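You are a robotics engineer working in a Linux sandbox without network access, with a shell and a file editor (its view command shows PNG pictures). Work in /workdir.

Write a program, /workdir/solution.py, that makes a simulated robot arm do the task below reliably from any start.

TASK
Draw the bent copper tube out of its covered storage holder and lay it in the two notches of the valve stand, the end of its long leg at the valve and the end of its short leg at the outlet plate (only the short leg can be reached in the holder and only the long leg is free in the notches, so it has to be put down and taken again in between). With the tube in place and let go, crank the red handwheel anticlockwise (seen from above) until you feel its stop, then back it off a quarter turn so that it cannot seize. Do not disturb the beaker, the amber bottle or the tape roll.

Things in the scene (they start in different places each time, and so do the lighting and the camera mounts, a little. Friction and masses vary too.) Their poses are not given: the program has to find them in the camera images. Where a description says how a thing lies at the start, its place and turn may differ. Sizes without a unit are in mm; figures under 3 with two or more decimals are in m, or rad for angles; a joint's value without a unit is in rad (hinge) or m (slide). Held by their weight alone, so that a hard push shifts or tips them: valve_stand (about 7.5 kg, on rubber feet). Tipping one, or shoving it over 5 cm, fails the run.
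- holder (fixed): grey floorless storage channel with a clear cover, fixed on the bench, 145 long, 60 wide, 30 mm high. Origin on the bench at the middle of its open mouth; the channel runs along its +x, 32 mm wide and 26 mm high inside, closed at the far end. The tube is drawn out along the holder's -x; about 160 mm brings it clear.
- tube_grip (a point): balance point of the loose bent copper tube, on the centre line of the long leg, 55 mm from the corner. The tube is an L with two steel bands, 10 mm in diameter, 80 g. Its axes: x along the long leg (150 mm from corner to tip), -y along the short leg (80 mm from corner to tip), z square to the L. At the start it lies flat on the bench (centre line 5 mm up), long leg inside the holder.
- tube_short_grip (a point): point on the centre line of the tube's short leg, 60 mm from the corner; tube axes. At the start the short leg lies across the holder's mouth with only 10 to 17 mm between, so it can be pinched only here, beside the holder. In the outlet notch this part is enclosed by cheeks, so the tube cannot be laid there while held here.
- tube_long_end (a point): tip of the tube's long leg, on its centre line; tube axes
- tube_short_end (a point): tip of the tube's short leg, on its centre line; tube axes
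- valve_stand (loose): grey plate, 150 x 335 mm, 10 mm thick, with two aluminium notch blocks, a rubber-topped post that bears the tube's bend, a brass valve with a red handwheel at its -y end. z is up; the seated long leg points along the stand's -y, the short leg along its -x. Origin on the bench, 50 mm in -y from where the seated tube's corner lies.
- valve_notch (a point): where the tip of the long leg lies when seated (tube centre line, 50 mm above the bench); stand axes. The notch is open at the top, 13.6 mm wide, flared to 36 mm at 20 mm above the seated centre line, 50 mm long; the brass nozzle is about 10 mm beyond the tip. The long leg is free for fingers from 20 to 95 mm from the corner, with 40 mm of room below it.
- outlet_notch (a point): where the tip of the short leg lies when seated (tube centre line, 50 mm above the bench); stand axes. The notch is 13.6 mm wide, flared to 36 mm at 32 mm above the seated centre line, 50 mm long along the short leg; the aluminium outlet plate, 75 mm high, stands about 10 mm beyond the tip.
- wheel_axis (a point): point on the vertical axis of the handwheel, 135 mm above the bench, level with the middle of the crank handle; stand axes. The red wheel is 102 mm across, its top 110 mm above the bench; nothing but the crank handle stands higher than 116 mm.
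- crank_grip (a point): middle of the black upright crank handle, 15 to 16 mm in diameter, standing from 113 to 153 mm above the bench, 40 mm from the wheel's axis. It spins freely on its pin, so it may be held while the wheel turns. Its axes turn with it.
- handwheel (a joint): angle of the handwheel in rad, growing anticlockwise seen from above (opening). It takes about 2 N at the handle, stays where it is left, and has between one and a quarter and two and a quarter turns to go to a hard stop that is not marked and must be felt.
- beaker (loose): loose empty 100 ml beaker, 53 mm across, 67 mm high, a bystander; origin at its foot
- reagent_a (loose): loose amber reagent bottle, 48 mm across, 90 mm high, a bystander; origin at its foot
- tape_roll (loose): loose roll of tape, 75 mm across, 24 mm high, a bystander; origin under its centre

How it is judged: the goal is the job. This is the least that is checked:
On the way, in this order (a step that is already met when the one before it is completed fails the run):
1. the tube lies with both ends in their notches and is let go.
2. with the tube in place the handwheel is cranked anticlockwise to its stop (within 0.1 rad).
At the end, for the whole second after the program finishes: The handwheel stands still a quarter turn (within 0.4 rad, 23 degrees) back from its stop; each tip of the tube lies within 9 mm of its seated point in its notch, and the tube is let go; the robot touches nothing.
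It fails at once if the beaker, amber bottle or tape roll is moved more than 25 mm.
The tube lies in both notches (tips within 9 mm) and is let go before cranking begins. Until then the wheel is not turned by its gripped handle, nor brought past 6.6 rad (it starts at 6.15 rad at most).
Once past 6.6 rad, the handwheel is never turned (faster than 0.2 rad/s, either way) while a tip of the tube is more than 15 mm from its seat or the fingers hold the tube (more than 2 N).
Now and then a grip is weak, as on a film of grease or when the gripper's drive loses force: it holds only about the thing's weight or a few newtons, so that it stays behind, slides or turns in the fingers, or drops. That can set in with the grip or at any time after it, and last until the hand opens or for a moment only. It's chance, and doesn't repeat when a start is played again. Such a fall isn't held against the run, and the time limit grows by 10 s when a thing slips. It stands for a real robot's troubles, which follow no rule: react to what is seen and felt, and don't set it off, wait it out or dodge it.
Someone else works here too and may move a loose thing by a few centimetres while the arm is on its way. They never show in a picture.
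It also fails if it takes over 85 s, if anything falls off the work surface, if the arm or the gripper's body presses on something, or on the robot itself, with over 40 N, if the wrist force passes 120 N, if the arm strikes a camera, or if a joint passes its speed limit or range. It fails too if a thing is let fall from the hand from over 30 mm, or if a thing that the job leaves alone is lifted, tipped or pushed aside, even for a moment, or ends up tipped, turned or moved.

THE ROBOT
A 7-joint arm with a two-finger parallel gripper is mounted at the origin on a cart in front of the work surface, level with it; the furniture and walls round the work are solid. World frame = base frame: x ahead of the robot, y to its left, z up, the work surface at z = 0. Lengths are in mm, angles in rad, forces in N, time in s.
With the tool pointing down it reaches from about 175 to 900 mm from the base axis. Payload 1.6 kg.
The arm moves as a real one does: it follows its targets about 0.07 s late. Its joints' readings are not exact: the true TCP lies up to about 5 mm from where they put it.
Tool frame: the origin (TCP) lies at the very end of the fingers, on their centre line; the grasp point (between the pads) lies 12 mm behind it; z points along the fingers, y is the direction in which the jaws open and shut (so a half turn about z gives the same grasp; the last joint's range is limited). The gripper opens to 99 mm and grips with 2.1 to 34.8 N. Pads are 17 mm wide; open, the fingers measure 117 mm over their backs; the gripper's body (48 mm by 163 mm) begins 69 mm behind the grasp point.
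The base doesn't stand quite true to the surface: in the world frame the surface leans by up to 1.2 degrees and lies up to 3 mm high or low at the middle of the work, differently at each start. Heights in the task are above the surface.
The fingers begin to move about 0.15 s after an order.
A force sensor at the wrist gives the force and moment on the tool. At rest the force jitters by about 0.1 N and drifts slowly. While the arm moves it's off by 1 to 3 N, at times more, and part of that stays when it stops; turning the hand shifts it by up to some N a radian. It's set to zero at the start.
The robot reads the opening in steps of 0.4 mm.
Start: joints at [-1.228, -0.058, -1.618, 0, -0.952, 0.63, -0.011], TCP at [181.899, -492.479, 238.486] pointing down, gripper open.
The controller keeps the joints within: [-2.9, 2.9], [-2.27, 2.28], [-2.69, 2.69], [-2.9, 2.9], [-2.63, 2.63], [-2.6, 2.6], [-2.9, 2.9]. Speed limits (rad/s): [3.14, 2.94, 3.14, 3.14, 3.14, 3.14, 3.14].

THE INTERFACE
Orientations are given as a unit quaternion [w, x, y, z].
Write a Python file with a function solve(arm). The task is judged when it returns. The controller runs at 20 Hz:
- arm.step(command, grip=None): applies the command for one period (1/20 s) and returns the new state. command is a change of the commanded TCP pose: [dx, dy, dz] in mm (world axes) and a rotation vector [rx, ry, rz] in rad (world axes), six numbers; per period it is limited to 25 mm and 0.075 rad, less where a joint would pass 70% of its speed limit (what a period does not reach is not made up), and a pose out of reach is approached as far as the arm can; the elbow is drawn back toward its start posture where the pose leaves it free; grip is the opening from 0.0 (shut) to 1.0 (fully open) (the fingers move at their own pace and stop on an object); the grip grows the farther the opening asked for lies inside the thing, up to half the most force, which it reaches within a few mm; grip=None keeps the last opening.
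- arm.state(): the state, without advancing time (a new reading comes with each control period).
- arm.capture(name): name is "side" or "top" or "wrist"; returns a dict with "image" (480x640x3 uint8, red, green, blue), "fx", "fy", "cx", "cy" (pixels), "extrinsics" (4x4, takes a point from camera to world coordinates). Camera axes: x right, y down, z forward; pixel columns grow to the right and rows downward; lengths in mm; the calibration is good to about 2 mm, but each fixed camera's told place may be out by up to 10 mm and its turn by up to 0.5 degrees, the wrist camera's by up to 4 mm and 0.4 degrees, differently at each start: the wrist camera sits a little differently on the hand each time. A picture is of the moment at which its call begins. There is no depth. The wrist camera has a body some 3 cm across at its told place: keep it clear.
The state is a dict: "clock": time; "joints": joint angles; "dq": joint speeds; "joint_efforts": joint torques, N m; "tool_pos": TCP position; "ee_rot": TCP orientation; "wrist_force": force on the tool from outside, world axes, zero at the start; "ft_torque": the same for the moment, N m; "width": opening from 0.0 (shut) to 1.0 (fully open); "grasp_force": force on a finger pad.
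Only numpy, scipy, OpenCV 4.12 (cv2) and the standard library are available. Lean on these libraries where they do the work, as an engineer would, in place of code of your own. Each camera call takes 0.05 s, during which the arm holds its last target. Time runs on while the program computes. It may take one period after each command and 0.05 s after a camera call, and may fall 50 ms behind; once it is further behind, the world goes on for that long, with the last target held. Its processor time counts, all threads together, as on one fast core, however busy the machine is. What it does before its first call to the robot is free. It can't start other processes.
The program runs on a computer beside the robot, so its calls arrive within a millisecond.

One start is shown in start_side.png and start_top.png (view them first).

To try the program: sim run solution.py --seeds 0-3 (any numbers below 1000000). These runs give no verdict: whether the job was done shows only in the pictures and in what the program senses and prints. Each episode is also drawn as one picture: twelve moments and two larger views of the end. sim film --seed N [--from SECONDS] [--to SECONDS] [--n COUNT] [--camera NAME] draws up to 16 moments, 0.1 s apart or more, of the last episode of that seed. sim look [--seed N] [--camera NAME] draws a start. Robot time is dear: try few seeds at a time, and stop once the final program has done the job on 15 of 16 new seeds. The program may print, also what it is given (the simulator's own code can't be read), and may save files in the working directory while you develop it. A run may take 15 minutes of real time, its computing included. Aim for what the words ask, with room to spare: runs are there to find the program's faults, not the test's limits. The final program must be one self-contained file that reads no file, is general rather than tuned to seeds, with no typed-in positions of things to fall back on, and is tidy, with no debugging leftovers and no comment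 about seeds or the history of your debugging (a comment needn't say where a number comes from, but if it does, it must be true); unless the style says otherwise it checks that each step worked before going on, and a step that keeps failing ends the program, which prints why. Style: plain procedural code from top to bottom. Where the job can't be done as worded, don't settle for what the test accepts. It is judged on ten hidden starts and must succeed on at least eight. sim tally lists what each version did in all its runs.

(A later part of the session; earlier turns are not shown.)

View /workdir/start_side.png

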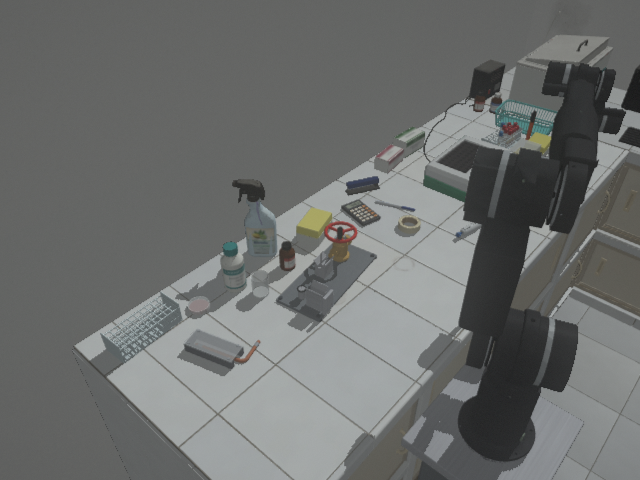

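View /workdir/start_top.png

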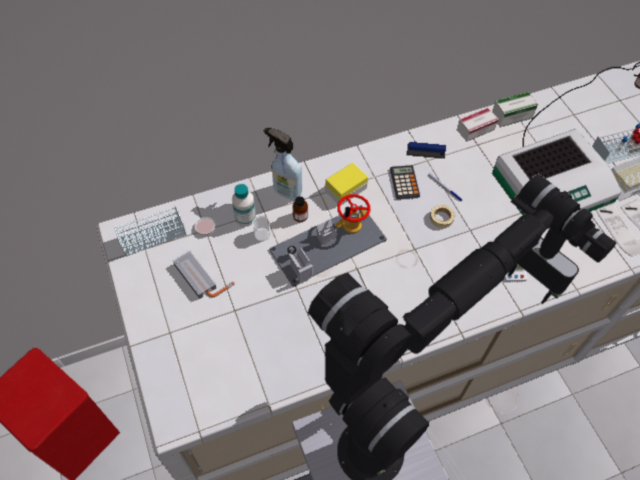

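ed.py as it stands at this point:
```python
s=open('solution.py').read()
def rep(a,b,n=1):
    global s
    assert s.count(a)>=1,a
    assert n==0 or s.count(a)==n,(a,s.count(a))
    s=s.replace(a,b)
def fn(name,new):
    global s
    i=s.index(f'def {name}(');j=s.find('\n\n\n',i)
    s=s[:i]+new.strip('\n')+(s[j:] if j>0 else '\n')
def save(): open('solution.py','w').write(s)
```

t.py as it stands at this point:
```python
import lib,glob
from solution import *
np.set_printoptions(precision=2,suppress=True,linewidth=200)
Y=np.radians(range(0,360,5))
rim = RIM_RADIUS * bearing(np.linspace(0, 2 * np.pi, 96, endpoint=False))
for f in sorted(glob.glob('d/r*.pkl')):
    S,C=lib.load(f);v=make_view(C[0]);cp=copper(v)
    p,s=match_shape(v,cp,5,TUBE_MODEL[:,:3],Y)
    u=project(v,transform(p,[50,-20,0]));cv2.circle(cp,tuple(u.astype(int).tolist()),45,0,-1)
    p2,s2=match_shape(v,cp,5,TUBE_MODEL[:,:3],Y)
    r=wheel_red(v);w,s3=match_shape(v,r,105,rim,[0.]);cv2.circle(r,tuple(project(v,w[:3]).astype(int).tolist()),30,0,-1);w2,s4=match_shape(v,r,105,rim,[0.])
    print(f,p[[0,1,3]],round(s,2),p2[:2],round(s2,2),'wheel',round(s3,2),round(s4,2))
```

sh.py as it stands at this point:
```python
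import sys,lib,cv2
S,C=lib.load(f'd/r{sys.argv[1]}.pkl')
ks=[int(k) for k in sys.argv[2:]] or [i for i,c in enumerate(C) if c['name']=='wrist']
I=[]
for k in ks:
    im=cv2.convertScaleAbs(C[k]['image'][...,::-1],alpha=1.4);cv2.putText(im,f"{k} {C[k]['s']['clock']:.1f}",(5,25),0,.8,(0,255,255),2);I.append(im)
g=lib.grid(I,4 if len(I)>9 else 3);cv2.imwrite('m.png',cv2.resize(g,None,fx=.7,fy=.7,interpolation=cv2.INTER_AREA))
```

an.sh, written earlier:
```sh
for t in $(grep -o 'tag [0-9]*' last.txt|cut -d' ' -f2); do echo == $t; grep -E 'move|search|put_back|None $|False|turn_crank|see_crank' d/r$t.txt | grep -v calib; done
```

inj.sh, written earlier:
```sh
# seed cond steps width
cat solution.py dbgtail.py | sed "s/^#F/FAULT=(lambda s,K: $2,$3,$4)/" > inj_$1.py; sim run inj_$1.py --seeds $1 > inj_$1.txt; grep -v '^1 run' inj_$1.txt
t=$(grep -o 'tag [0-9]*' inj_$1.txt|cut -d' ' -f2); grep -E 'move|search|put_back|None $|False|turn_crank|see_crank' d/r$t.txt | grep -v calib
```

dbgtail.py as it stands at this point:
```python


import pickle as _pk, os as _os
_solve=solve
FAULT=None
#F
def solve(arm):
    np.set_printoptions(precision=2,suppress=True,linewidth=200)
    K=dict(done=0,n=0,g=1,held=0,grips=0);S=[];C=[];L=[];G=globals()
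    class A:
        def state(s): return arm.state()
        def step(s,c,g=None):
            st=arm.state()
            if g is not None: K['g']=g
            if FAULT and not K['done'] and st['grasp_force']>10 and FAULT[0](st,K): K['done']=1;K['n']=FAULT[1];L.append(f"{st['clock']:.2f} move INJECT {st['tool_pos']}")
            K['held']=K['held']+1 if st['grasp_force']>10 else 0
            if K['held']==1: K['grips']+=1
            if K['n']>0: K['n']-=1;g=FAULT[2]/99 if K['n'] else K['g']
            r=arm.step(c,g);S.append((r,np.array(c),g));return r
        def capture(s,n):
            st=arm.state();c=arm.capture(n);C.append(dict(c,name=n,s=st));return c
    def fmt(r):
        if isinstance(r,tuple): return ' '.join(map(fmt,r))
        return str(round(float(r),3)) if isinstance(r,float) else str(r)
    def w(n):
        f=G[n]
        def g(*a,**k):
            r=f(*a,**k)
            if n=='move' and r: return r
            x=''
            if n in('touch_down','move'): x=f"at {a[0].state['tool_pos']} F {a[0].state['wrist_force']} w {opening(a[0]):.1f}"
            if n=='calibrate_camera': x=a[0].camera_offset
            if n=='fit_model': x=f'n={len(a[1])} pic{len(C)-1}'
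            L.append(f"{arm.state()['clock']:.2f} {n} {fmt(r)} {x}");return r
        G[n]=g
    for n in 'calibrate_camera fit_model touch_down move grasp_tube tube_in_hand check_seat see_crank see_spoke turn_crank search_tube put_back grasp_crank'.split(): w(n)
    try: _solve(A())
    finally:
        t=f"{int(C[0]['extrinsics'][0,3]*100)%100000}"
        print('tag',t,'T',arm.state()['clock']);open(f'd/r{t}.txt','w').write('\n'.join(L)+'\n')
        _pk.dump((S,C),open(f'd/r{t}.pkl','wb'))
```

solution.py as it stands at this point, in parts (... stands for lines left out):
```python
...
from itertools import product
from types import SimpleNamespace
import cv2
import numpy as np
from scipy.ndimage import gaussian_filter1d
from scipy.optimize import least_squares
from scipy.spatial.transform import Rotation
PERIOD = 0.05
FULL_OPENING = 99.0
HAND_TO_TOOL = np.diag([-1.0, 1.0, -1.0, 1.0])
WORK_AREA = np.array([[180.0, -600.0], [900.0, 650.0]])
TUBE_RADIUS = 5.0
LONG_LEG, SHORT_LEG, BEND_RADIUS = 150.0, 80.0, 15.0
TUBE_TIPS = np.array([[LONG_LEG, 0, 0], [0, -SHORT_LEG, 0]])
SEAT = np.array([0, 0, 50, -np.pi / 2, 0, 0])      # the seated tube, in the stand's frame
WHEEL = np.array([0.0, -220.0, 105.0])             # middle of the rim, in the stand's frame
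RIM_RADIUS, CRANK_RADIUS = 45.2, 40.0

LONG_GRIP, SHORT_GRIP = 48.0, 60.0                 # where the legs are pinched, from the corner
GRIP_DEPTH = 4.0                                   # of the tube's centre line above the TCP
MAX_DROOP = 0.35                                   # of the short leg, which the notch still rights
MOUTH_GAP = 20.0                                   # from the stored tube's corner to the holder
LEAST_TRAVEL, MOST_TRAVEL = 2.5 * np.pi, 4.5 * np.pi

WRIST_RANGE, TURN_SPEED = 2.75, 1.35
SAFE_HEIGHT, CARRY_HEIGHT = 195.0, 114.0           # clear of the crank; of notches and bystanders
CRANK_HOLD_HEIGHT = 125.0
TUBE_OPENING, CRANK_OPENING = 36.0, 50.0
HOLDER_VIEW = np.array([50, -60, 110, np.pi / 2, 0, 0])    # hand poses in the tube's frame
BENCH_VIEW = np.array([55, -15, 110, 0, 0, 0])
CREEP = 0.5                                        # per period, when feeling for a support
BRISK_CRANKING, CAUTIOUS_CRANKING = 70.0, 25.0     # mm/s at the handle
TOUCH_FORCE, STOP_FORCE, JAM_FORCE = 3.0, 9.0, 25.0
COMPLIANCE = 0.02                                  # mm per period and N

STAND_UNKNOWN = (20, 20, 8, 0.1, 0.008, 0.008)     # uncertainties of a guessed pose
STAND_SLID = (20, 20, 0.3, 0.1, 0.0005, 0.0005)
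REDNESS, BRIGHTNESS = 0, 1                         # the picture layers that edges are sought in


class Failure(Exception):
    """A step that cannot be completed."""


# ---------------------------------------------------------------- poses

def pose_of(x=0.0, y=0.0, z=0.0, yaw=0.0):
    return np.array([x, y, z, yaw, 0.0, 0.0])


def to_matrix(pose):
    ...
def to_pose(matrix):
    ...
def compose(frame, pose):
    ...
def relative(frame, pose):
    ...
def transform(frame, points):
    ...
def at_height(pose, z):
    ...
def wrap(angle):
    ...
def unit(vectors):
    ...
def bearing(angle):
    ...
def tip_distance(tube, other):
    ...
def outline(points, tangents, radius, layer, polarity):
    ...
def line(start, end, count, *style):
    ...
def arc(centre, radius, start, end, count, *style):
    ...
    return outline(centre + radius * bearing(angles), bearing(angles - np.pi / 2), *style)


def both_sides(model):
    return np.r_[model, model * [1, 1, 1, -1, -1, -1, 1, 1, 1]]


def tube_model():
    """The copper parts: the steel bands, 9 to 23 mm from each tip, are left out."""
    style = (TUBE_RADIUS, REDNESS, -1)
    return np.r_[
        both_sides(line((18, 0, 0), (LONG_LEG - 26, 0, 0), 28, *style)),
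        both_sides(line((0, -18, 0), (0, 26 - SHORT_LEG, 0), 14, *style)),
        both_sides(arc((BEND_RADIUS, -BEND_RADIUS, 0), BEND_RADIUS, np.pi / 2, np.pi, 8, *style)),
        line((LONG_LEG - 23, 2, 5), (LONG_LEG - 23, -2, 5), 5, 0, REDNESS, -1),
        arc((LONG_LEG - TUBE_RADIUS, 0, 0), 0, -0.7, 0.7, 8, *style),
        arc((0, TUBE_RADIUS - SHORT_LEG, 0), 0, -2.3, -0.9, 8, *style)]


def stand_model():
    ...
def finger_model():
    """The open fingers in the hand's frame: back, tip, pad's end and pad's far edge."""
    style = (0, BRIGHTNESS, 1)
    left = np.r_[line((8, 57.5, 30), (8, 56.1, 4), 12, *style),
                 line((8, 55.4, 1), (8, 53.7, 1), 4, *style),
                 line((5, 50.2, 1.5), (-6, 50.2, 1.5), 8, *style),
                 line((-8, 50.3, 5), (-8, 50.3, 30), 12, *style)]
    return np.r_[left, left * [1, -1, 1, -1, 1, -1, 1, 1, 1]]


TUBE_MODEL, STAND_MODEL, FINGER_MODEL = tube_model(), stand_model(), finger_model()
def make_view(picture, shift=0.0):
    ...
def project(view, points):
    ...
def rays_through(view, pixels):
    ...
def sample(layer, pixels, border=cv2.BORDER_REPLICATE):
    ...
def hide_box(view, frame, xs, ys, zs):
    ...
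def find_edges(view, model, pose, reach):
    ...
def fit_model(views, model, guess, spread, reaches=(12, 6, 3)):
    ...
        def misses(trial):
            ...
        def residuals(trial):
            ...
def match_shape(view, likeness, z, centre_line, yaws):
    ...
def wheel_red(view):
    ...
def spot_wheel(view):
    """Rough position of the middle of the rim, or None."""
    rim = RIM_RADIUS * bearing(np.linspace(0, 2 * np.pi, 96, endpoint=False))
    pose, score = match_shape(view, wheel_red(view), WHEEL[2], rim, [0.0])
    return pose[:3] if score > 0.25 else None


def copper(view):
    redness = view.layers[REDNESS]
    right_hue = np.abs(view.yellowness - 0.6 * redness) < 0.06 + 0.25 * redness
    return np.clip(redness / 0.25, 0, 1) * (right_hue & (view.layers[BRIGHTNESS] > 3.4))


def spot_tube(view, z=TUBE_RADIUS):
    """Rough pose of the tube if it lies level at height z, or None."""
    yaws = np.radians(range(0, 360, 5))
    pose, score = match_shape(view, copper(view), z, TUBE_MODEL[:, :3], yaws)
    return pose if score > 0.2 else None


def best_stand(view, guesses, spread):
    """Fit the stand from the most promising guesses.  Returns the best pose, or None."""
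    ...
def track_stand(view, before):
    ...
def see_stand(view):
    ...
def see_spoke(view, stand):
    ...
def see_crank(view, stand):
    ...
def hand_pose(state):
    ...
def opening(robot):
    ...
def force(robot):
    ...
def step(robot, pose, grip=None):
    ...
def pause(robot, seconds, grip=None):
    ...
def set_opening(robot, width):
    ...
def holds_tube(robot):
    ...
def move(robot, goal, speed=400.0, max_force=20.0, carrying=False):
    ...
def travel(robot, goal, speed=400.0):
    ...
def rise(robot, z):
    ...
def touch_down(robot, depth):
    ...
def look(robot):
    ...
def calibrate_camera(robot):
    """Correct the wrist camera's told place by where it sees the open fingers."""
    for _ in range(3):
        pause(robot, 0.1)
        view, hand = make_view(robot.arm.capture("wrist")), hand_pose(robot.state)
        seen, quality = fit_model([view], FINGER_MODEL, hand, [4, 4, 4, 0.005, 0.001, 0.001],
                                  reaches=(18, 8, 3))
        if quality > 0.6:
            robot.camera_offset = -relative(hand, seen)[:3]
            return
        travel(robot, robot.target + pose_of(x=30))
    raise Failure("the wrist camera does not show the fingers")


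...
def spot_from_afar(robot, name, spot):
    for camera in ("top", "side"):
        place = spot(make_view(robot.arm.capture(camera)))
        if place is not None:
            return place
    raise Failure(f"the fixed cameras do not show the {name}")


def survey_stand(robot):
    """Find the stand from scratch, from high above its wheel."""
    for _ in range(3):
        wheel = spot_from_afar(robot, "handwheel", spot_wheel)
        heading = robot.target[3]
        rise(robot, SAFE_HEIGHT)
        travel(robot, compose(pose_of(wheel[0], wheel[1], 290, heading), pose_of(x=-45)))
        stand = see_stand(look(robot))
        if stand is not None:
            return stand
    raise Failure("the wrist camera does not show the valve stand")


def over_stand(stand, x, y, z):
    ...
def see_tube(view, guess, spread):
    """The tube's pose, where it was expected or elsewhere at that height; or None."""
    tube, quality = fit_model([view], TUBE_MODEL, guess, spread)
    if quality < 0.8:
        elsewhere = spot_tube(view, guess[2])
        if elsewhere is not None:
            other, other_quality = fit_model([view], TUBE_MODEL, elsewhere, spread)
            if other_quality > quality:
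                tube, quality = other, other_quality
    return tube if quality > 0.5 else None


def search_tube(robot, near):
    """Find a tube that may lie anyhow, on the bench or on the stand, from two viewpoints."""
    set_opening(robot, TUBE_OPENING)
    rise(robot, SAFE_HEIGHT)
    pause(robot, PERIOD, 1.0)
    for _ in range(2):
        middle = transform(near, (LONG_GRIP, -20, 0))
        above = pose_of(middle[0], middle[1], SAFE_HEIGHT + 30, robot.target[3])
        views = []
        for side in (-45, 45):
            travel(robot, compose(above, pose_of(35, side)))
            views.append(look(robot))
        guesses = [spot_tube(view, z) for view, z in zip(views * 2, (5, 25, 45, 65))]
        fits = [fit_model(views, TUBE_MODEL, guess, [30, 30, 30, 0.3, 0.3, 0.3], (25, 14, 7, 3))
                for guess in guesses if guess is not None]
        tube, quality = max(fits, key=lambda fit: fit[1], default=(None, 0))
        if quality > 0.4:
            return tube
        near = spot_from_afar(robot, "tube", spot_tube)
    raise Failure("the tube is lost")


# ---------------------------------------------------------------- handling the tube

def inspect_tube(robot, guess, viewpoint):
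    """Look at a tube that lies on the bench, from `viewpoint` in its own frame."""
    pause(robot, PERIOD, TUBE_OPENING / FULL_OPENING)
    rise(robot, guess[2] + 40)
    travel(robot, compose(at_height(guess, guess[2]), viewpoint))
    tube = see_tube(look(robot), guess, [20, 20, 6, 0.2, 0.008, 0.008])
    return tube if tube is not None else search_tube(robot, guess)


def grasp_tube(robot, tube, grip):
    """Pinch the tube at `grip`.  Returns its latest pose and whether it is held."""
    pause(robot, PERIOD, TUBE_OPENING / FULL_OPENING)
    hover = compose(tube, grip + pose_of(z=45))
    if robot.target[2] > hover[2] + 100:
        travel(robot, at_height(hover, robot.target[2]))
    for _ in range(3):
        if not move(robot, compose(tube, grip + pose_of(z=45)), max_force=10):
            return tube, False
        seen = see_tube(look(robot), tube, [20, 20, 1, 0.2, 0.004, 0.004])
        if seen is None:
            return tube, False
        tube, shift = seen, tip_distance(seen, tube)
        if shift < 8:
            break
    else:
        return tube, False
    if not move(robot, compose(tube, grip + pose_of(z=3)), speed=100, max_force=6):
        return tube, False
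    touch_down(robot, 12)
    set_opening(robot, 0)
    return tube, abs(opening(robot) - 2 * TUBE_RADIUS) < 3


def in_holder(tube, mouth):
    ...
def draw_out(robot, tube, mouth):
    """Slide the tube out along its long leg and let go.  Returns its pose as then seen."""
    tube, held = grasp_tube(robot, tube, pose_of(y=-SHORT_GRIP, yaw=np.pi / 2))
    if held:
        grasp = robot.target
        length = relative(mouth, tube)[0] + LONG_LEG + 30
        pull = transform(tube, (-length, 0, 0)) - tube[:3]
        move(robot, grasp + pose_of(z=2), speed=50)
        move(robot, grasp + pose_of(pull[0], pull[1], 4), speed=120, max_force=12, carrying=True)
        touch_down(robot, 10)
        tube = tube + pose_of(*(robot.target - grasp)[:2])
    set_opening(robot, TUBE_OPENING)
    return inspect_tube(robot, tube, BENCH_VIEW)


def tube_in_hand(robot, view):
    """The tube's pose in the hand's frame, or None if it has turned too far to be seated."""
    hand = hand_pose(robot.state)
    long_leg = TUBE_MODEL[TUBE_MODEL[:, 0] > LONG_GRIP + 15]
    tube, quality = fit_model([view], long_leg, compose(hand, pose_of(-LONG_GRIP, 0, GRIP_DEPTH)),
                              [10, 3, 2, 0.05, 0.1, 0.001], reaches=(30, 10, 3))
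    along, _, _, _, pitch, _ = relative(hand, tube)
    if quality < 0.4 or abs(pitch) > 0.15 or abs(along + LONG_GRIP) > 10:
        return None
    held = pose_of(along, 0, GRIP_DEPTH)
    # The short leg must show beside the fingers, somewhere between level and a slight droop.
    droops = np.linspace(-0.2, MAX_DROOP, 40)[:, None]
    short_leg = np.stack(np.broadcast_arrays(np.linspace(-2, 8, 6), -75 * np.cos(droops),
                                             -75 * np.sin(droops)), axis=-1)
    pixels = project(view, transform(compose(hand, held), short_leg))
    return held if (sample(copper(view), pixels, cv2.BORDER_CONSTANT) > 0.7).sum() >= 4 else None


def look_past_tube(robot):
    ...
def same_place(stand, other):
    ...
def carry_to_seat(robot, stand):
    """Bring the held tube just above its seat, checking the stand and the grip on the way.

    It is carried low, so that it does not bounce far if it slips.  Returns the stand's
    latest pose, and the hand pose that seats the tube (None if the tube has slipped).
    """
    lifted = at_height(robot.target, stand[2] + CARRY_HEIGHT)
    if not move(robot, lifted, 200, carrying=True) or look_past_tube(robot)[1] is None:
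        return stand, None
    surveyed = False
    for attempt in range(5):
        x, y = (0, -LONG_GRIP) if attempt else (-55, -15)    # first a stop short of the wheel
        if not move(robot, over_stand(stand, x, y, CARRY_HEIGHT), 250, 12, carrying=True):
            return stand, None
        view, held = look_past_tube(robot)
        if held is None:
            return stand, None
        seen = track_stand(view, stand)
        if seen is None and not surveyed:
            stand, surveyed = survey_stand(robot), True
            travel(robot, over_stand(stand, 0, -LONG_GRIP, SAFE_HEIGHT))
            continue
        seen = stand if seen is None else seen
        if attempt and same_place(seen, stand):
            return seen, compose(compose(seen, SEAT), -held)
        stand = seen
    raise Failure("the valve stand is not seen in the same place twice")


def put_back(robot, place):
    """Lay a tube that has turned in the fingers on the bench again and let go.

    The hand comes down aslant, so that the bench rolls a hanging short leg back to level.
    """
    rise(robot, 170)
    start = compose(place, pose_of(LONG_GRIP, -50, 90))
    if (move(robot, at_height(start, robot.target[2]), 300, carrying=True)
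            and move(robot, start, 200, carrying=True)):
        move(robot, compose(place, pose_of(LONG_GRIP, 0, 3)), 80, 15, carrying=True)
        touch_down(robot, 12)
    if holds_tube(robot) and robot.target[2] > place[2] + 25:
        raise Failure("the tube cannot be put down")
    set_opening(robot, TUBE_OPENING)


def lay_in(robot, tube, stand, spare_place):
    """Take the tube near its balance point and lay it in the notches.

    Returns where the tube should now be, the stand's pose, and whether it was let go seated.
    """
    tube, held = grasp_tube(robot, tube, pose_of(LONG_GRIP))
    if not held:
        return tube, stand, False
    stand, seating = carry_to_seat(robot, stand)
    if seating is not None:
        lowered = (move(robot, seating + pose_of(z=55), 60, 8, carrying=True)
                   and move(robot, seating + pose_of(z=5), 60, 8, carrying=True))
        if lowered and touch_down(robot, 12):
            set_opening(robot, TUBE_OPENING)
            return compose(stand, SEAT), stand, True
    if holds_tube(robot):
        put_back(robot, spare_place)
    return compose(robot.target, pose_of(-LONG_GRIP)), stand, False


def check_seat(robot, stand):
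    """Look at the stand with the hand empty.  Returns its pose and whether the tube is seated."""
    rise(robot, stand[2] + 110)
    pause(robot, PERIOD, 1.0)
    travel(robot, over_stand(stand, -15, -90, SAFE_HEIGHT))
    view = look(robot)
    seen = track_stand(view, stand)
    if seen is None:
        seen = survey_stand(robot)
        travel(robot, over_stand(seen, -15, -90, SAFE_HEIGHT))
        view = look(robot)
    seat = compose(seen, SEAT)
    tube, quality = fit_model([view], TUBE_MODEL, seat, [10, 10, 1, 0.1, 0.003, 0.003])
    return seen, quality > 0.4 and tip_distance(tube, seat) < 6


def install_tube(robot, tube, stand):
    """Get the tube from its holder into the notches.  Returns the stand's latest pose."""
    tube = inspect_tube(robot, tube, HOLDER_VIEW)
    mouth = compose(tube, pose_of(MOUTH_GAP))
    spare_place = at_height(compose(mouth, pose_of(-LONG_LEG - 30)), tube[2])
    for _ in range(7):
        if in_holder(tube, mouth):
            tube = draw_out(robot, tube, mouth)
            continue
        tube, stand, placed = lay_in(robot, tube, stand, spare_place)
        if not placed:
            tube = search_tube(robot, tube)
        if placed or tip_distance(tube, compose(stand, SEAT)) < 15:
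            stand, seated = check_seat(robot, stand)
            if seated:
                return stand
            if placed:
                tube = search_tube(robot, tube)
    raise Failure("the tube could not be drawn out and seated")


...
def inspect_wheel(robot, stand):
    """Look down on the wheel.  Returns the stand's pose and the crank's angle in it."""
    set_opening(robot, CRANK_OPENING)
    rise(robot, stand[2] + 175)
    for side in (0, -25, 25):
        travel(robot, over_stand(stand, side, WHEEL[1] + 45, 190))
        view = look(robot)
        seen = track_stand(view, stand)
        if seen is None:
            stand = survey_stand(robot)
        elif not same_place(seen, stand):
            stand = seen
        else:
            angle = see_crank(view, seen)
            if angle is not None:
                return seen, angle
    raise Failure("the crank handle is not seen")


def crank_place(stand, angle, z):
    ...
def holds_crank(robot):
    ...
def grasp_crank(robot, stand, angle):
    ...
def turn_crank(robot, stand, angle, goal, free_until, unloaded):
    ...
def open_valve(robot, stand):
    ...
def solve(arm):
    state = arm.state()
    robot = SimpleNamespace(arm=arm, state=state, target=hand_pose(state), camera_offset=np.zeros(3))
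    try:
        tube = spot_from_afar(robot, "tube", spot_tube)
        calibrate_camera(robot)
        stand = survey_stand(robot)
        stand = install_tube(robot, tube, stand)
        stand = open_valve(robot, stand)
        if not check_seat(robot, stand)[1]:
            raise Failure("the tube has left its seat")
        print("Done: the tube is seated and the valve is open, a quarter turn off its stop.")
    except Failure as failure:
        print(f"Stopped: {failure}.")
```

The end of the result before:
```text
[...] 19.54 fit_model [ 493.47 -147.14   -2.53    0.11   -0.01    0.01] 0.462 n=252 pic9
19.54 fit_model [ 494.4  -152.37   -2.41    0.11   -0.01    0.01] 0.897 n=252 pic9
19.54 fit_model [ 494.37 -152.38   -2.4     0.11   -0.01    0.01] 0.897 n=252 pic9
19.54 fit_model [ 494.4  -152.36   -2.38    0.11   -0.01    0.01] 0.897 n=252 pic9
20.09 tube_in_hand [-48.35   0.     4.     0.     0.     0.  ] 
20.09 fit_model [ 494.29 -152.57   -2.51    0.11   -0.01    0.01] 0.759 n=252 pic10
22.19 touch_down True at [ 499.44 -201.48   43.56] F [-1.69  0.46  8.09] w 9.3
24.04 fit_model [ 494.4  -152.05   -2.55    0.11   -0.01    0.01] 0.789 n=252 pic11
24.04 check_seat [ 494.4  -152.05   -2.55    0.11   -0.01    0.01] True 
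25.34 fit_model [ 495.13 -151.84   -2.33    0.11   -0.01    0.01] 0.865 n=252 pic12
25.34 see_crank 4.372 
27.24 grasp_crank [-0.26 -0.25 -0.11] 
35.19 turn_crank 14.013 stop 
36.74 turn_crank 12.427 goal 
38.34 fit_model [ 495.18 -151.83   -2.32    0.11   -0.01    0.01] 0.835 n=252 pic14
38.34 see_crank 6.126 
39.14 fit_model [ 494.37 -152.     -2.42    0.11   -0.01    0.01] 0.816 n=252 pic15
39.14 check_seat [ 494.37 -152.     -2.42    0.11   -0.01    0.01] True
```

```bash
cd /workdir; cat > e5.py <<'E'
from ed import *
fn('copper','''
def copper(view):
    """How like copper each pixel is, leaving out the fringes where red and brass blend."""
    redness = view.layers[REDNESS]
    right_hue = np.abs(view.yellowness - 0.6 * redness) < 0.06 + 0.25 * redness
    red_or_brass = (wheel_red(view) > 0.5) | (view.yellowness - redness > 0.15)
    red_or_brass = cv2.morphologyEx(red_or_brass.astype(np.uint8), cv2.MORPH_OPEN, np.ones((2, 2)))
    fringe = cv2.dilate(red_or_brass, np.ones((7, 7))) > 0
    return np.clip(redness / 0.25, 0, 1) * (right_hue & ~fringe & (view.layers[BRIGHTNESS] > 3.4))
''')
rep('return pose if score > 0.2 else None','return pose if score > 0.28 else None')
fn('survey_stand','''
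def survey_stand(robot, before=None):
    """Find the stand afresh, from high above its wheel."""
    for attempt in range(3):
        if before is None or attempt:
            wheel = spot_from_afar(robot, "handwheel", spot_wheel)
        else:
            wheel = transform(before, WHEEL)
        rise(robot, SAFE_HEIGHT)
        travel(robot, compose(pose_of(wheel[0], wheel[1], 290, robot.target[3]), pose_of(-45, -20)))
        stand = see_stand(look(robot))
        if stand is not None:
            return stand
    raise Failure("the wrist camera does not show the valve stand")
''')
rep('stand, surveyed = survey_stand(robot)','stand, surveyed = survey_stand(robot, stand)')
rep('seen = survey_stand(robot)','seen = survey_stand(robot, stand)')
rep('            stand = survey_stand(robot)\n','            stand = survey_stand(robot, stand)\n')
rep('"the tube is lost"','"the tube is not found lying right side up"')
save()
E
python3 e5.py; python3 t.py
bash inj.sh 28 "K['grips']==2 and K['held']==66" 6 20
bash inj.sh 29 "K['grips']==2 and K['held']==84" 6 20
bash inj.sh 30 "K['grips']==2 and K['held']==25" 14 9.95
```

```text
d/r61848.pkl [498.   195.     6.11] 0.52 [729. -27.] 0.17 wheel 0.79 0.05
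d/r62421.pkl [474.   381.     0.17] 0.48 [744. -42.] 0.16 wheel 0.83 0.05
d/r63006.pkl [588. 273.   0.] 0.52 [738. -66.] 0.17 wheel 0.85 0.04
d/r63037.pkl [444.   336.     6.02] 0.52 [717. -48.] 0.15 wheel 0.86 0.05
d/r63286.pkl [600.   279.     5.67] 0.46 [744. -93.] 0.22 wheel 0.79 0.05
d/r63757.pkl [525.   420.     6.02] 0.47 [789. 198.] 0.16 wheel 0.83 0.04
d/r63932.pkl [546.   240.     5.67] 0.5 [ 741. -108.] 0.21 wheel 0.82 0.05
d/r64318.pkl [519.   345.     5.85] 0.51 [ 678. -477.] 0.26 wheel 0.84 0.05
d/r64365.pkl [495.  237.    6.2] 0.48 [732. -60.] 0.15 wheel 0.87 0.05
d/r64437.pkl [591.   348.     6.11] 0.48 [744. -36.] 0.14 wheel 0.76 0.04
d/r64831.pkl [522.  369.    6.2] 0.51 [ 702. -498.] 0.26 wheel 0.9 0.05
d/r64949.pkl [564.   315.     6.11] 0.51 [729. -39.] 0.23 wheel 0.69 0.04
d/r66213.pkl [492.   291.     0.17] 0.5 [693. -78.] 0.15 wheel 0.85 0.05
d/r66576.pkl [510.   375.     0.09] 0.5 [771. -90.] 0.17 wheel 0.81 0.05
d/r66933.pkl [570.   195.     6.02] 0.43 [ 693. -477.] 0.28 wheel 0.89 0.04
d/r66952.pkl [594.   339.     6.02] 0.54 [ 705. -486.] 0.23 wheel 0.87 0.04
d/r67529.pkl [528.  312.    6.2] 0.52 [693. -33.] 0.17 wheel 0.86 0.05
d/r67611.pkl [474.   345.     0.44] 0.5 [753. -45.] 0.16 wheel 0.78 0.04
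d/r68302.pkl [501.  285.    6.2] 0.5 [771. 177.] 0.12 wheel 0.86 0.05
d/r68832.pkl [579.   279.     5.76] 0.47 [738.  -6.] 0.22 wheel 0.87 0.05
d/r69231.pkl [534.   273.     6.02] 0.5 [ 738. -447.] 0.13 wheel 0.84 0.04
seed 28: ran (40.68 s, 0.72 s of it while the program computed)
  peaks (forces smoothed over 0.04 s; joint_speed as a share of its limit): {'wrist_N': 12.83, 'joint_speed': 0.43}
  printed:
    Done: the tube is seated and the valve is open, a quarter turn off its stop.
    tag 61294 T 39.375
seed 28 drawn, picture: /workdir/pics/film_29_28.png
19.77 move INJECT [611.93 -31.42 113.84]
20.38 move False at [612.66 -31.64 100.38] F [-0.37 -0.3   0.71] w 1.8
23.32 search_tube [608.4   18.71  49.8    4.83  -0.03  -0.02] 
25.27 see_crank 4.18 
35.42 turn_crank 14.009 stop 
36.98 turn_crank 12.427 goal 
38.58 see_crank 6.117 
seed 29: ran (40.01 s, 1.06 s of it while the program computed)
  peaks (forces smoothed over 0.04 s; joint_speed as a share of its limit): {'wrist_N': 11.46, 'joint_speed': 0.42}
  printed:
    Done: the tube is seated and the valve is open, a quarter turn off its stop.
    tag 66238 T 38.7083
seed 29 drawn, picture: /workdir/pics/film_30_29.png
20.08 move INJECT [ 545.97 -195.49  111.52]
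20.63 move False at [ 545.57 -195.47   86.47] F [ 0.45 -0.49 -0.28] w 1.8
23.91 search_tube [ 556.08 -146.33   49.57    4.5    -0.03   -0.  ] 
25.86 see_crank 4.913 
34.76 turn_crank 14.001 stop 
36.31 turn_crank 12.427 goal 
37.91 see_crank 6.126 
seed 30: ran (67.78 s, 3.33 s of it while the program computed)
  peaks (forces smoothed over 0.04 s; joint_speed as a share of its limit): {'wrist_N': 11.54, 'joint_speed': 0.46}
  printed:
    Stopped: the tube could not be drawn out and seated.
    tag 60136 T 66.4833
seed 30 drawn, picture: /workdir/pics/film_31_30.png
17.08 move INJECT [449.22 312.58 109.58]
17.98 move False at [454.02  99.28 111.41] F [ 0.39  0.37 -0.44] w 1.8
20.92 search_tube [416.04 169.3    0.15   1.25   0.09   0.09] 
24.48 grasp_tube [416.04 169.3    0.15   1.25   0.09   0.09] False 
27.56 search_tube [412.63 171.57  -0.81   1.22   0.03  -0.05] 
29.17 grasp_tube [412.63 171.57  -0.81   1.22   0.03  -0.05] False 
32.34 search_tube [412.17 171.07  -2.66   1.22  -0.02  -0.04] 
37.26 tube_in_hand None 
43.01 put_back None 
46.23 search_tube [407.59 345.06  -4.24   5.83  -0.01  -0.04] 
50.92 tube_in_hand None 
55.62 put_back None 
58.98 search_tube [404.65 347.04 -12.55   5.82  -0.23  -0.02] 
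63.08 move False at [443.42 323.77   9.44] F [ 0.11  0.13 -0.36] w 1.4
66.48 search_tube [403.36 345.75 -10.61   5.82  -0.21  -0.01]
```

```bash
cd /workdir; awk '$1>16' d/r60136.txt | head -60; python3 sh.py 60136 8 9 10 11 12 13 14 15 16 17 18 19
```

View /workdir/m.png

```text
16.88 fit_model [406.05 343.9  114.06  -0.46  -0.02  -0.  ] 1.0 n=45 pic8
16.88 tube_in_hand [-48.3   0.    4.    0.    0.    0. ] 
17.08 move INJECT [449.22 312.58 109.58]
17.98 move False at [454.02  99.28 111.41] F [ 0.39  0.37 -0.44] w 1.8
20.87 fit_model [416.04 169.13   0.39   1.25   0.1    0.09] 0.444 n=121 pic10
20.87 fit_model [416.05 169.14   0.51   1.25   0.1    0.09] 0.438 n=121 pic10
20.87 fit_model [416.13 169.08   0.22   1.25   0.09   0.09] 0.444 n=121 pic10
20.87 fit_model [416.04 169.3    0.15   1.25   0.09   0.09] 0.458 n=121 pic10
20.92 search_tube [416.04 169.3    0.15   1.25   0.09   0.09] 
24.42 fit_model [412.99 169.65  -0.62   1.21   0.09   0.09] 0.382 n=121 pic11
24.48 fit_model [412.39 171.91  -0.26   5.91  -0.     0.  ] 0.209 n=121 pic11
24.48 grasp_tube [416.04 169.3    0.15   1.25   0.09   0.09] False 
27.51 fit_model [411.66 170.43  -4.37   1.21  -0.06  -0.02] 0.424 n=121 pic13
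27.51 fit_model [411.73 170.55  -3.9    1.21  -0.04  -0.02] 0.424 n=121 pic13
27.56 fit_model [411.6  170.59  -3.95   1.21  -0.05  -0.02] 0.438 n=121 pic13
27.56 fit_model [412.63 171.57  -0.81   1.22   0.03  -0.05] 0.458 n=121 pic13
27.56 search_tube [412.63 171.57  -0.81   1.22   0.03  -0.05] 
29.11 fit_model [413.64 170.57  -1.33   1.21   0.03  -0.05] 0.5 n=121 pic14
29.17 fit_model [412.25 171.18  -0.92   5.91  -0.     0.  ] 0.302 n=121 pic14
29.17 grasp_tube [412.63 171.57  -0.81   1.22   0.03  -0.05] False 
32.27 fit_model [412.49 171.48  -1.52   1.22   0.01  -0.05] 0.431 n=121 pic16
32.27 fit_model [412.17 171.07  -2.66   1.22  -0.02  -0.04] 0.438 n=121 pic16
32.27 fit_model [412.42 171.47  -1.6    1.22   0.    -0.05] 0.438 n=121 pic16
32.34 fit_model [412.49 171.57  -1.29   1.22   0.01  -0.05] 0.431 n=121 pic16
32.34 search_tube [412.17 171.07  -2.66   1.22  -0.02  -0.04] 
33.99 fit_model [413.55 169.64  -2.37   1.22  -0.02  -0.04] 0.514 n=121 pic17
34.06 fit_model [413.07 169.68  -2.73   5.91  -0.     0.  ] 0.317 n=121 pic17
35.86 touch_down True at [430.19 214.28  -7.04] F [-1.69 -1.48 10.55] w 36.0
36.21 grasp_tube [413.55 169.64  -2.37   1.22  -0.02  -0.04] True 
37.26 fit_model [413.46 169.13 115.37   1.22  -0.     0.  ] 0.0 n=45 pic18
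37.26 tube_in_hand None 
42.56 touch_down True at [449.96 323.07  -6.52] F [-0.7   1.03  4.24] w 9.3
43.01 put_back None 
46.17 fit_model [405.08 346.79 -12.03   5.82  -0.24  -0.01] 0.465 n=121 pic20
46.17 fit_model [404.98 346.77 -12.1    5.82  -0.24  -0.01] 0.451 n=121 pic20
46.17 fit_model [407.59 345.06  -4.24   5.83  -0.01  -0.04] 0.486 n=121 pic20
46.23 fit_model [432.92 333.54  64.16   5.87  -0.    -0.08] 0.153 n=121 pic20
46.23 search_tube [407.59 345.06  -4.24   5.83  -0.01  -0.04] 
47.88 fit_model [406.78 344.18  -4.6    5.83  -0.01  -0.04] 0.514 n=121 pic21
47.88 fit_model [407.48 345.09  -4.24   4.25  -0.     0.  ] 0.317 n=121 pic21
49.52 touch_down True at [450.29 323.    -7.64] F [-2.11 -1.19  9.18] w 36.0
49.88 grasp_tube [406.78 344.18  -4.6    5.83  -0.01  -0.04] True 
50.92 fit_model [407.07 343.92 115.45  -0.45  -0.    -0.  ] 0.0 n=45 pic22
50.92 tube_in_hand None 
55.17 touch_down True at [449.91 323.05  -6.86] F [-1.95  0.13  8.94] w 9.3
55.62 put_back None 
58.92 fit_model [404.65 347.04 -12.55   5.82  -0.23  -0.02] 0.472 n=121 pic24
58.92 fit_model [404.69 346.83 -12.11   5.82  -0.23  -0.02] 0.458 n=121 pic24
58.98 fit_model [407.16 345.42  -5.53   5.83  -0.04  -0.06] 0.472 n=121 pic24
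58.98 fit_model [407.29 345.17  -4.76   5.84  -0.02  -0.06] 0.458 n=121 pic24
58.98 search_tube [404.65 347.04 -12.55   5.82  -0.23  -0.02] 
60.62 fit_model [404.55 345.31 -12.69   5.82  -0.23  -0.02] 0.528 n=121 pic25
60.73 fit_model [404.16 345.56 -12.52   5.83   0.    -0.  ] 0.514 n=121 pic25
62.48 touch_down True at [446.05 324.35  -7.27] F [-1.44 -0.2   6.66] w 36.0
62.83 grasp_tube [404.55 345.31 -12.69   5.82  -0.23  -0.02] True 
63.08 move False at [443.42 323.77   9.44] F [ 0.11  0.13 -0.36] w 1.4
66.41 fit_model [403.17 345.71 -10.76   5.83  -0.21  -0.01] 0.479 n=121 pic27
66.41 fit_model [403.36 345.75 -10.61   5.82  -0.21  -0.01] 0.486 n=121 pic27
66.41 fit_model [405.66 344.27  -3.47   5.84  -0.01  -0.03] 0.444 n=121 pic27
66.48 fit_model [406.45 344.03  -2.36   5.83   0.02  -0.05] 0.472 n=121 pic27
```

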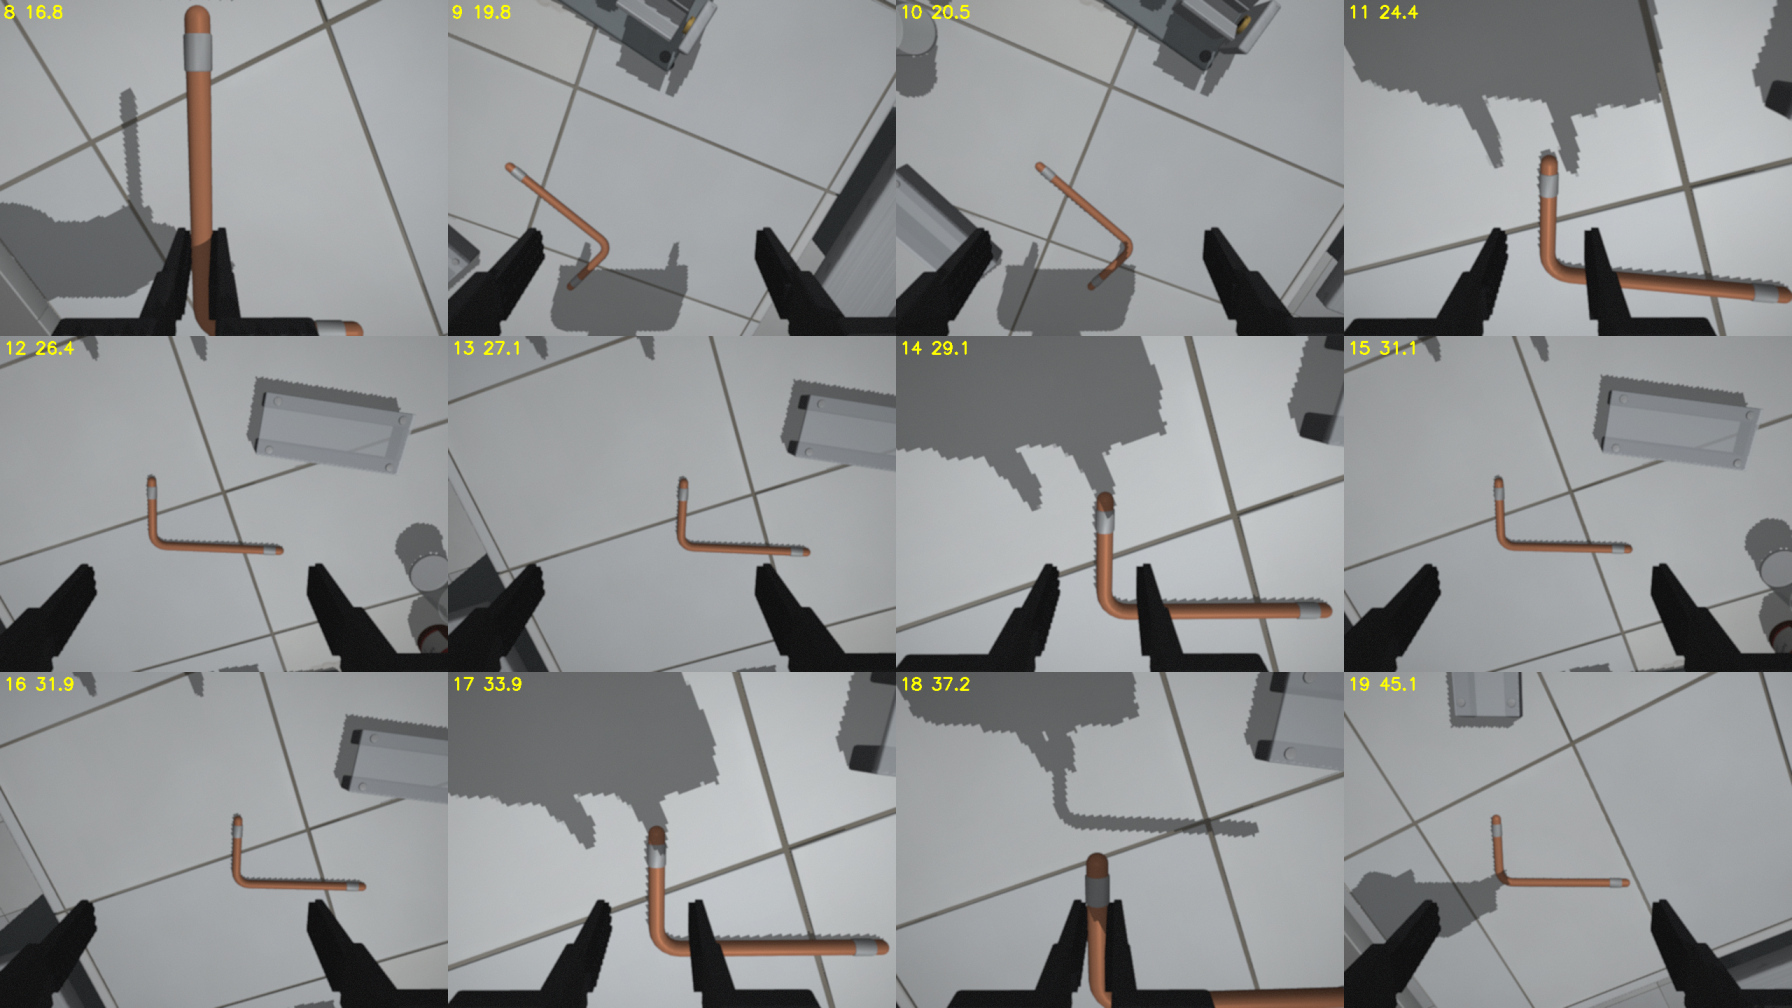

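```bash
cd /workdir; cat > e6.py <<'E'
from ed import *
rep('''    return np.r_[left, left * [1, -1, 1, -1, 1, -1, 1, 1, 1]]''','''    return np.r_[left, mirrored(left)]''')
rep('''def tube_model():''','''def mirrored(model):
    return model * [1, -1, 1, -1, 1, -1, 1, 1, 1]


def tube_model():''')
rep('def spot_tube(view, z=TUBE_RADIUS):','def spot_tube(view, z=TUBE_RADIUS, model=TUBE_MODEL):')
rep('z, TUBE_MODEL[:, :3], yaws','z, model[:, :3], yaws')
rep('return tube if quality > 0.5 else None','return tube if quality > 0.6 else None')
fn('search_tube','''
def search_tube(robot, near):
    """Find a tube that may lie anyhow, on the bench or on the stand, from two viewpoints.

    Returns its pose and whether it is upside down (the pose is then its mirror image's).
    """
    set_opening(robot, TUBE_OPENING)
    rise(robot, SAFE_HEIGHT)
    pause(robot, PERIOD, 1.0)
    for _ in range(2):
        middle = transform(near, (LONG_GRIP, -20, 0))
        above = pose_of(middle[0], middle[1], SAFE_HEIGHT + 30, robot.target[3])
        views = []
        for side in (-45, 45):
            travel(robot, compose(above, pose_of(35, side)))
            views.append(look(robot))
        fits = []
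        for upside_down, model in ((False, TUBE_MODEL), (True, mirrored(TUBE_MODEL))):
            for view, z in zip(views * 2, (5, 25, 45, 65)):
                guess = spot_tube(view, z, model)
                if guess is not None:
                    fit = fit_model(views, model, guess, TUBE_FALLEN, reaches=(25, 14, 7, 3))
                    fits.append((*fit, upside_down))
        tube, quality, upside_down = max(fits, key=lambda fit: fit[1], default=(None, 0, False))
        if quality > 0.5:
            return tube, upside_down
        near = spot_from_afar(robot, "tube", spot_tube)
    raise Failure("the tube is lost")
''')
rep('STAND_SLID = (20, 20, 0.3, 0.1, 0.0005, 0.0005)\n','''STAND_SLID = (20, 20, 0.3, 0.1, 0.0005, 0.0005)
TUBE_ON_BENCH = (20, 20, 6, 0.2, 0.008, 0.008)
TUBE_SLID = (20, 20, 1, 0.2, 0.004, 0.004)
TUBE_FALLEN = (30, 30, 30, 0.3, 0.3, 0.3)
TUBE_IN_PADS = (10, 3, 2, 0.05, 0.1, 0.001)
TUBE_IN_NOTCHES = (10, 10, 1, 0.1, 0.003, 0.003)
FINGERS_OFF = (4, 4, 4, 0.005, 0.001, 0.001)
''')
rep('''hand, [4, 4, 4, 0.005, 0.001, 0.001],
                                  reaches''','hand, FINGERS_OFF, reaches')
rep('[10, 3, 2, 0.05, 0.1, 0.001]','TUBE_IN_PADS')
rep('[10, 10, 1, 0.1, 0.003, 0.003]','TUBE_IN_NOTCHES')
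fn('inspect_tube','''
def inspect_tube(robot, guess, viewpoint):
    """The pose of a tube that lies on the bench, seen from `viewpoint` in its frame; or None."""
    pause(robot, PERIOD, TUBE_OPENING / FULL_OPENING)
    rise(robot, guess[2] + 40)
    travel(robot, compose(at_height(guess, guess[2]), viewpoint))
    return see_tube(look(robot), guess, TUBE_ON_BENCH)
''')
fn('grasp_tube','''
def hover_over(robot, grasp):
    """Come to 45 mm short of a grasp pose, from straight above if the hand is high."""
    pause(robot, PERIOD, TUBE_OPENING / FULL_OPENING)
    hover = compose(grasp, pose_of(z=45))
    if robot.target[2] > hover[2] + 100:
        travel(robot, at_height(hover, robot.target[2]))
    return move(robot, hover, max_force=10)


def pinch(robot, grasp):
    """Feel down round the tube until the fingertips meet its support, and shut them."""
    if not move(robot, compose(grasp, pose_of(z=3)), speed=100, max_force=6):
        return False
    touch_down(robot, 11)
    set_opening(robot, 0)
    return abs(opening(robot) - 2 * TUBE_RADIUS) < 3


def grasp_tube(robot, tube, grip):
    """Take the tube at `grip`, after a last look.  Returns its pose and whether it is held."""
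    for _ in range(3):
        if not hover_over(robot, compose(tube, grip)):
            break
        seen = see_tube(look(robot), tube, TUBE_SLID)
        if seen is None:
            break
        if tip_distance(seen, tube) < 8:
            return seen, pinch(robot, compose(seen, grip))
        tube = seen
    return tube, False
''')
rep('''Returns its pose as then seen."""''','''Returns where it should be."""''')
rep('''    set_opening(robot, TUBE_OPENING)
    return inspect_tube(robot, tube, BENCH_VIEW)''','''    set_opening(robot, TUBE_OPENING)
    return tube''')
rep('''def lay_in(''','''def turn_over(robot, tube, place):
    """Turn an upside-down tube end over end, and lay it on the bench at `place`.

    Held lightly by its long tip, it swings down as it is lifted.  The hand then tips it
    past the vertical and lowers it, and the bench turns it the rest of the way.
    """
    grasp = compose(tube, pose_of(TIP_GRIP, yaw=np.pi))
    if not (hover_over(robot, grasp) and pinch(robot, grasp)):
        return tube
    for width in np.arange(opening(robot) - 3, opening(robot) + 1, 0.15):
        pause(robot, PERIOD, width / FULL_OPENING)
        if robot.state["grasp_force"] < LIGHT_GRIP:
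            break
    move(robot, at_height(robot.target, place[2] + 240), 200, carrying=True)
    set_opening(robot, 0)
    for x, z, pitch, speed in ((30, 240, 0, 300), (45, 140, 0.85, 200), (100, 90, 0.7, 90),
                               (TIP_GRIP, 2, 0, 90)):
        goal = compose(place, np.array([x, 0, z, 0, pitch, 0]))
        if not move(robot, goal, speed, 15, carrying=True):
            break
    let_go(robot, place)
    return compose(at_height(robot.target, place[2]), pose_of(-TIP_GRIP))


def recover_tube(robot, near, spare_place):
    """The pose of a tube that has got away, turned right side up if need be."""
    for _ in range(3):
        tube, upside_down = search_tube(robot, near)
        if not upside_down:
            return tube
        near = turn_over(robot, tube, spare_place)
    raise Failure("the tube lies upside down and could not be turned over")


def lay_in(''')
rep('''        touch_down(robot, 12)
    if holds_tube(robot) and robot.target[2] > place[2] + 25:
        raise Failure("the tube cannot be put down")
    set_opening(robot, TUBE_OPENING)
''','''    let_go(robot, place)
''')
rep('''def put_back(''','''def let_go(robot, place):
    """Set the tube down on the bench at `place`; it is never dropped from a height."""
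    if holds_tube(robot):
        if robot.target[2] > place[2] + 25:
            raise Failure("the tube cannot be put down")
        touch_down(robot, 12)
    set_opening(robot, TUBE_OPENING)


def put_back(''')
rep('''GRIP_DEPTH =''','''TIP_GRIP = 138.0
GRIP_DEPTH =''')
rep('TOUCH_FORCE, STOP_FORCE, JAM_FORCE = 3.0, 9.0, 25.0','TOUCH_FORCE, STOP_FORCE, JAM_FORCE = 3.0, 9.0, 25.0\nLIGHT_GRIP = 6.0                                   # lets the tube swing in the pads')
fn('install_tube','''
def install_tube(robot, guess, stand):
    """Get the tube from its holder into the notches.  Returns the stand's latest pose."""
    tube = inspect_tube(robot, guess, HOLDER_VIEW)
    if tube is None:
        tube, _ = search_tube(robot, guess)
    mouth = compose(tube, pose_of(MOUTH_GAP))
    spare_place = at_height(compose(mouth, pose_of(-LONG_LEG - 30)), tube[2])
    for _ in range(7):
        if in_holder(tube, mouth):
            guess = draw_out(robot, tube, mouth)
            tube = inspect_tube(robot, guess, BENCH_VIEW)
            if tube is None:
                tube = recover_tube(robot, guess, spare_place)
            continue
        tube, stand, placed = lay_in(robot, tube, stand, spare_place)
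        if not placed:
            tube = recover_tube(robot, tube, spare_place)
        if placed or tip_distance(tube, compose(stand, SEAT)) < 15:
            stand, seated = check_seat(robot, stand)
            if seated:
                return stand
            if placed:
                tube = recover_tube(robot, tube, spare_place)
    raise Failure("the tube could not be drawn out and seated")
''')
save()
E
python3 e6.py; sed -i 's/put_back grasp_crank/put_back turn_over grasp_crank/' dbgtail.py
cat > flip.sh <<'E'
cat solution.py dbgtail.py > fl.py; cat >> fl.py <<'F'
_li=lay_in;_n=[]
def lay_in(robot,tube,stand,spare):
    if not _n:
        _n.append(1);rise(robot,150);return turn_over(robot,tube,spare),stand,False
    return _li(robot,tube,stand,spare)
F
sim run fl.py --seeds $1 | tee last.txt; bash an.sh
E
sed -i 's/move|search/move|turn_over|search/' an.sh inj.sh; bash flip.sh 30
```

```text
seed 30: ran (66.05 s, 2.35 s of it while the program computed)
  peaks (forces smoothed over 0.04 s; joint_speed as a share of its limit): {'wrist_N': 13.08, 'joint_speed': 0.46}
  printed:
    Done: the tube is seated and the valve is open, a quarter turn off its stop.
    tag 60136 T 64.6667
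seed 30 drawn, picture: /workdir/pics/film_32_30.png
1 run
== 60136
22.14 move False at [530.01 283.58 238.06] F [ 0.79 -0.34 -0.12] w 0.4
22.64 turn_over [653.25 222.25  -1.78   2.67   0.     0.  ] 
25.48 search_tube [406.88 343.1   -4.44   5.83  -0.03   0.  ] True 
32.48 move False at [530.71 282.62 238.12] F [ 0.62 -0.38  0.05] w 0.4
32.98 turn_over [654.39 222.16  -1.78   2.68   0.     0.  ] 
35.77 search_tube [409.45 340.56  -1.9    5.84  -0.01  -0.01] False 
51.17 see_crank 4.564 
60.72 turn_crank 14.012 stop 
62.27 turn_crank 12.427 goal 
63.87 see_crank 6.126
```

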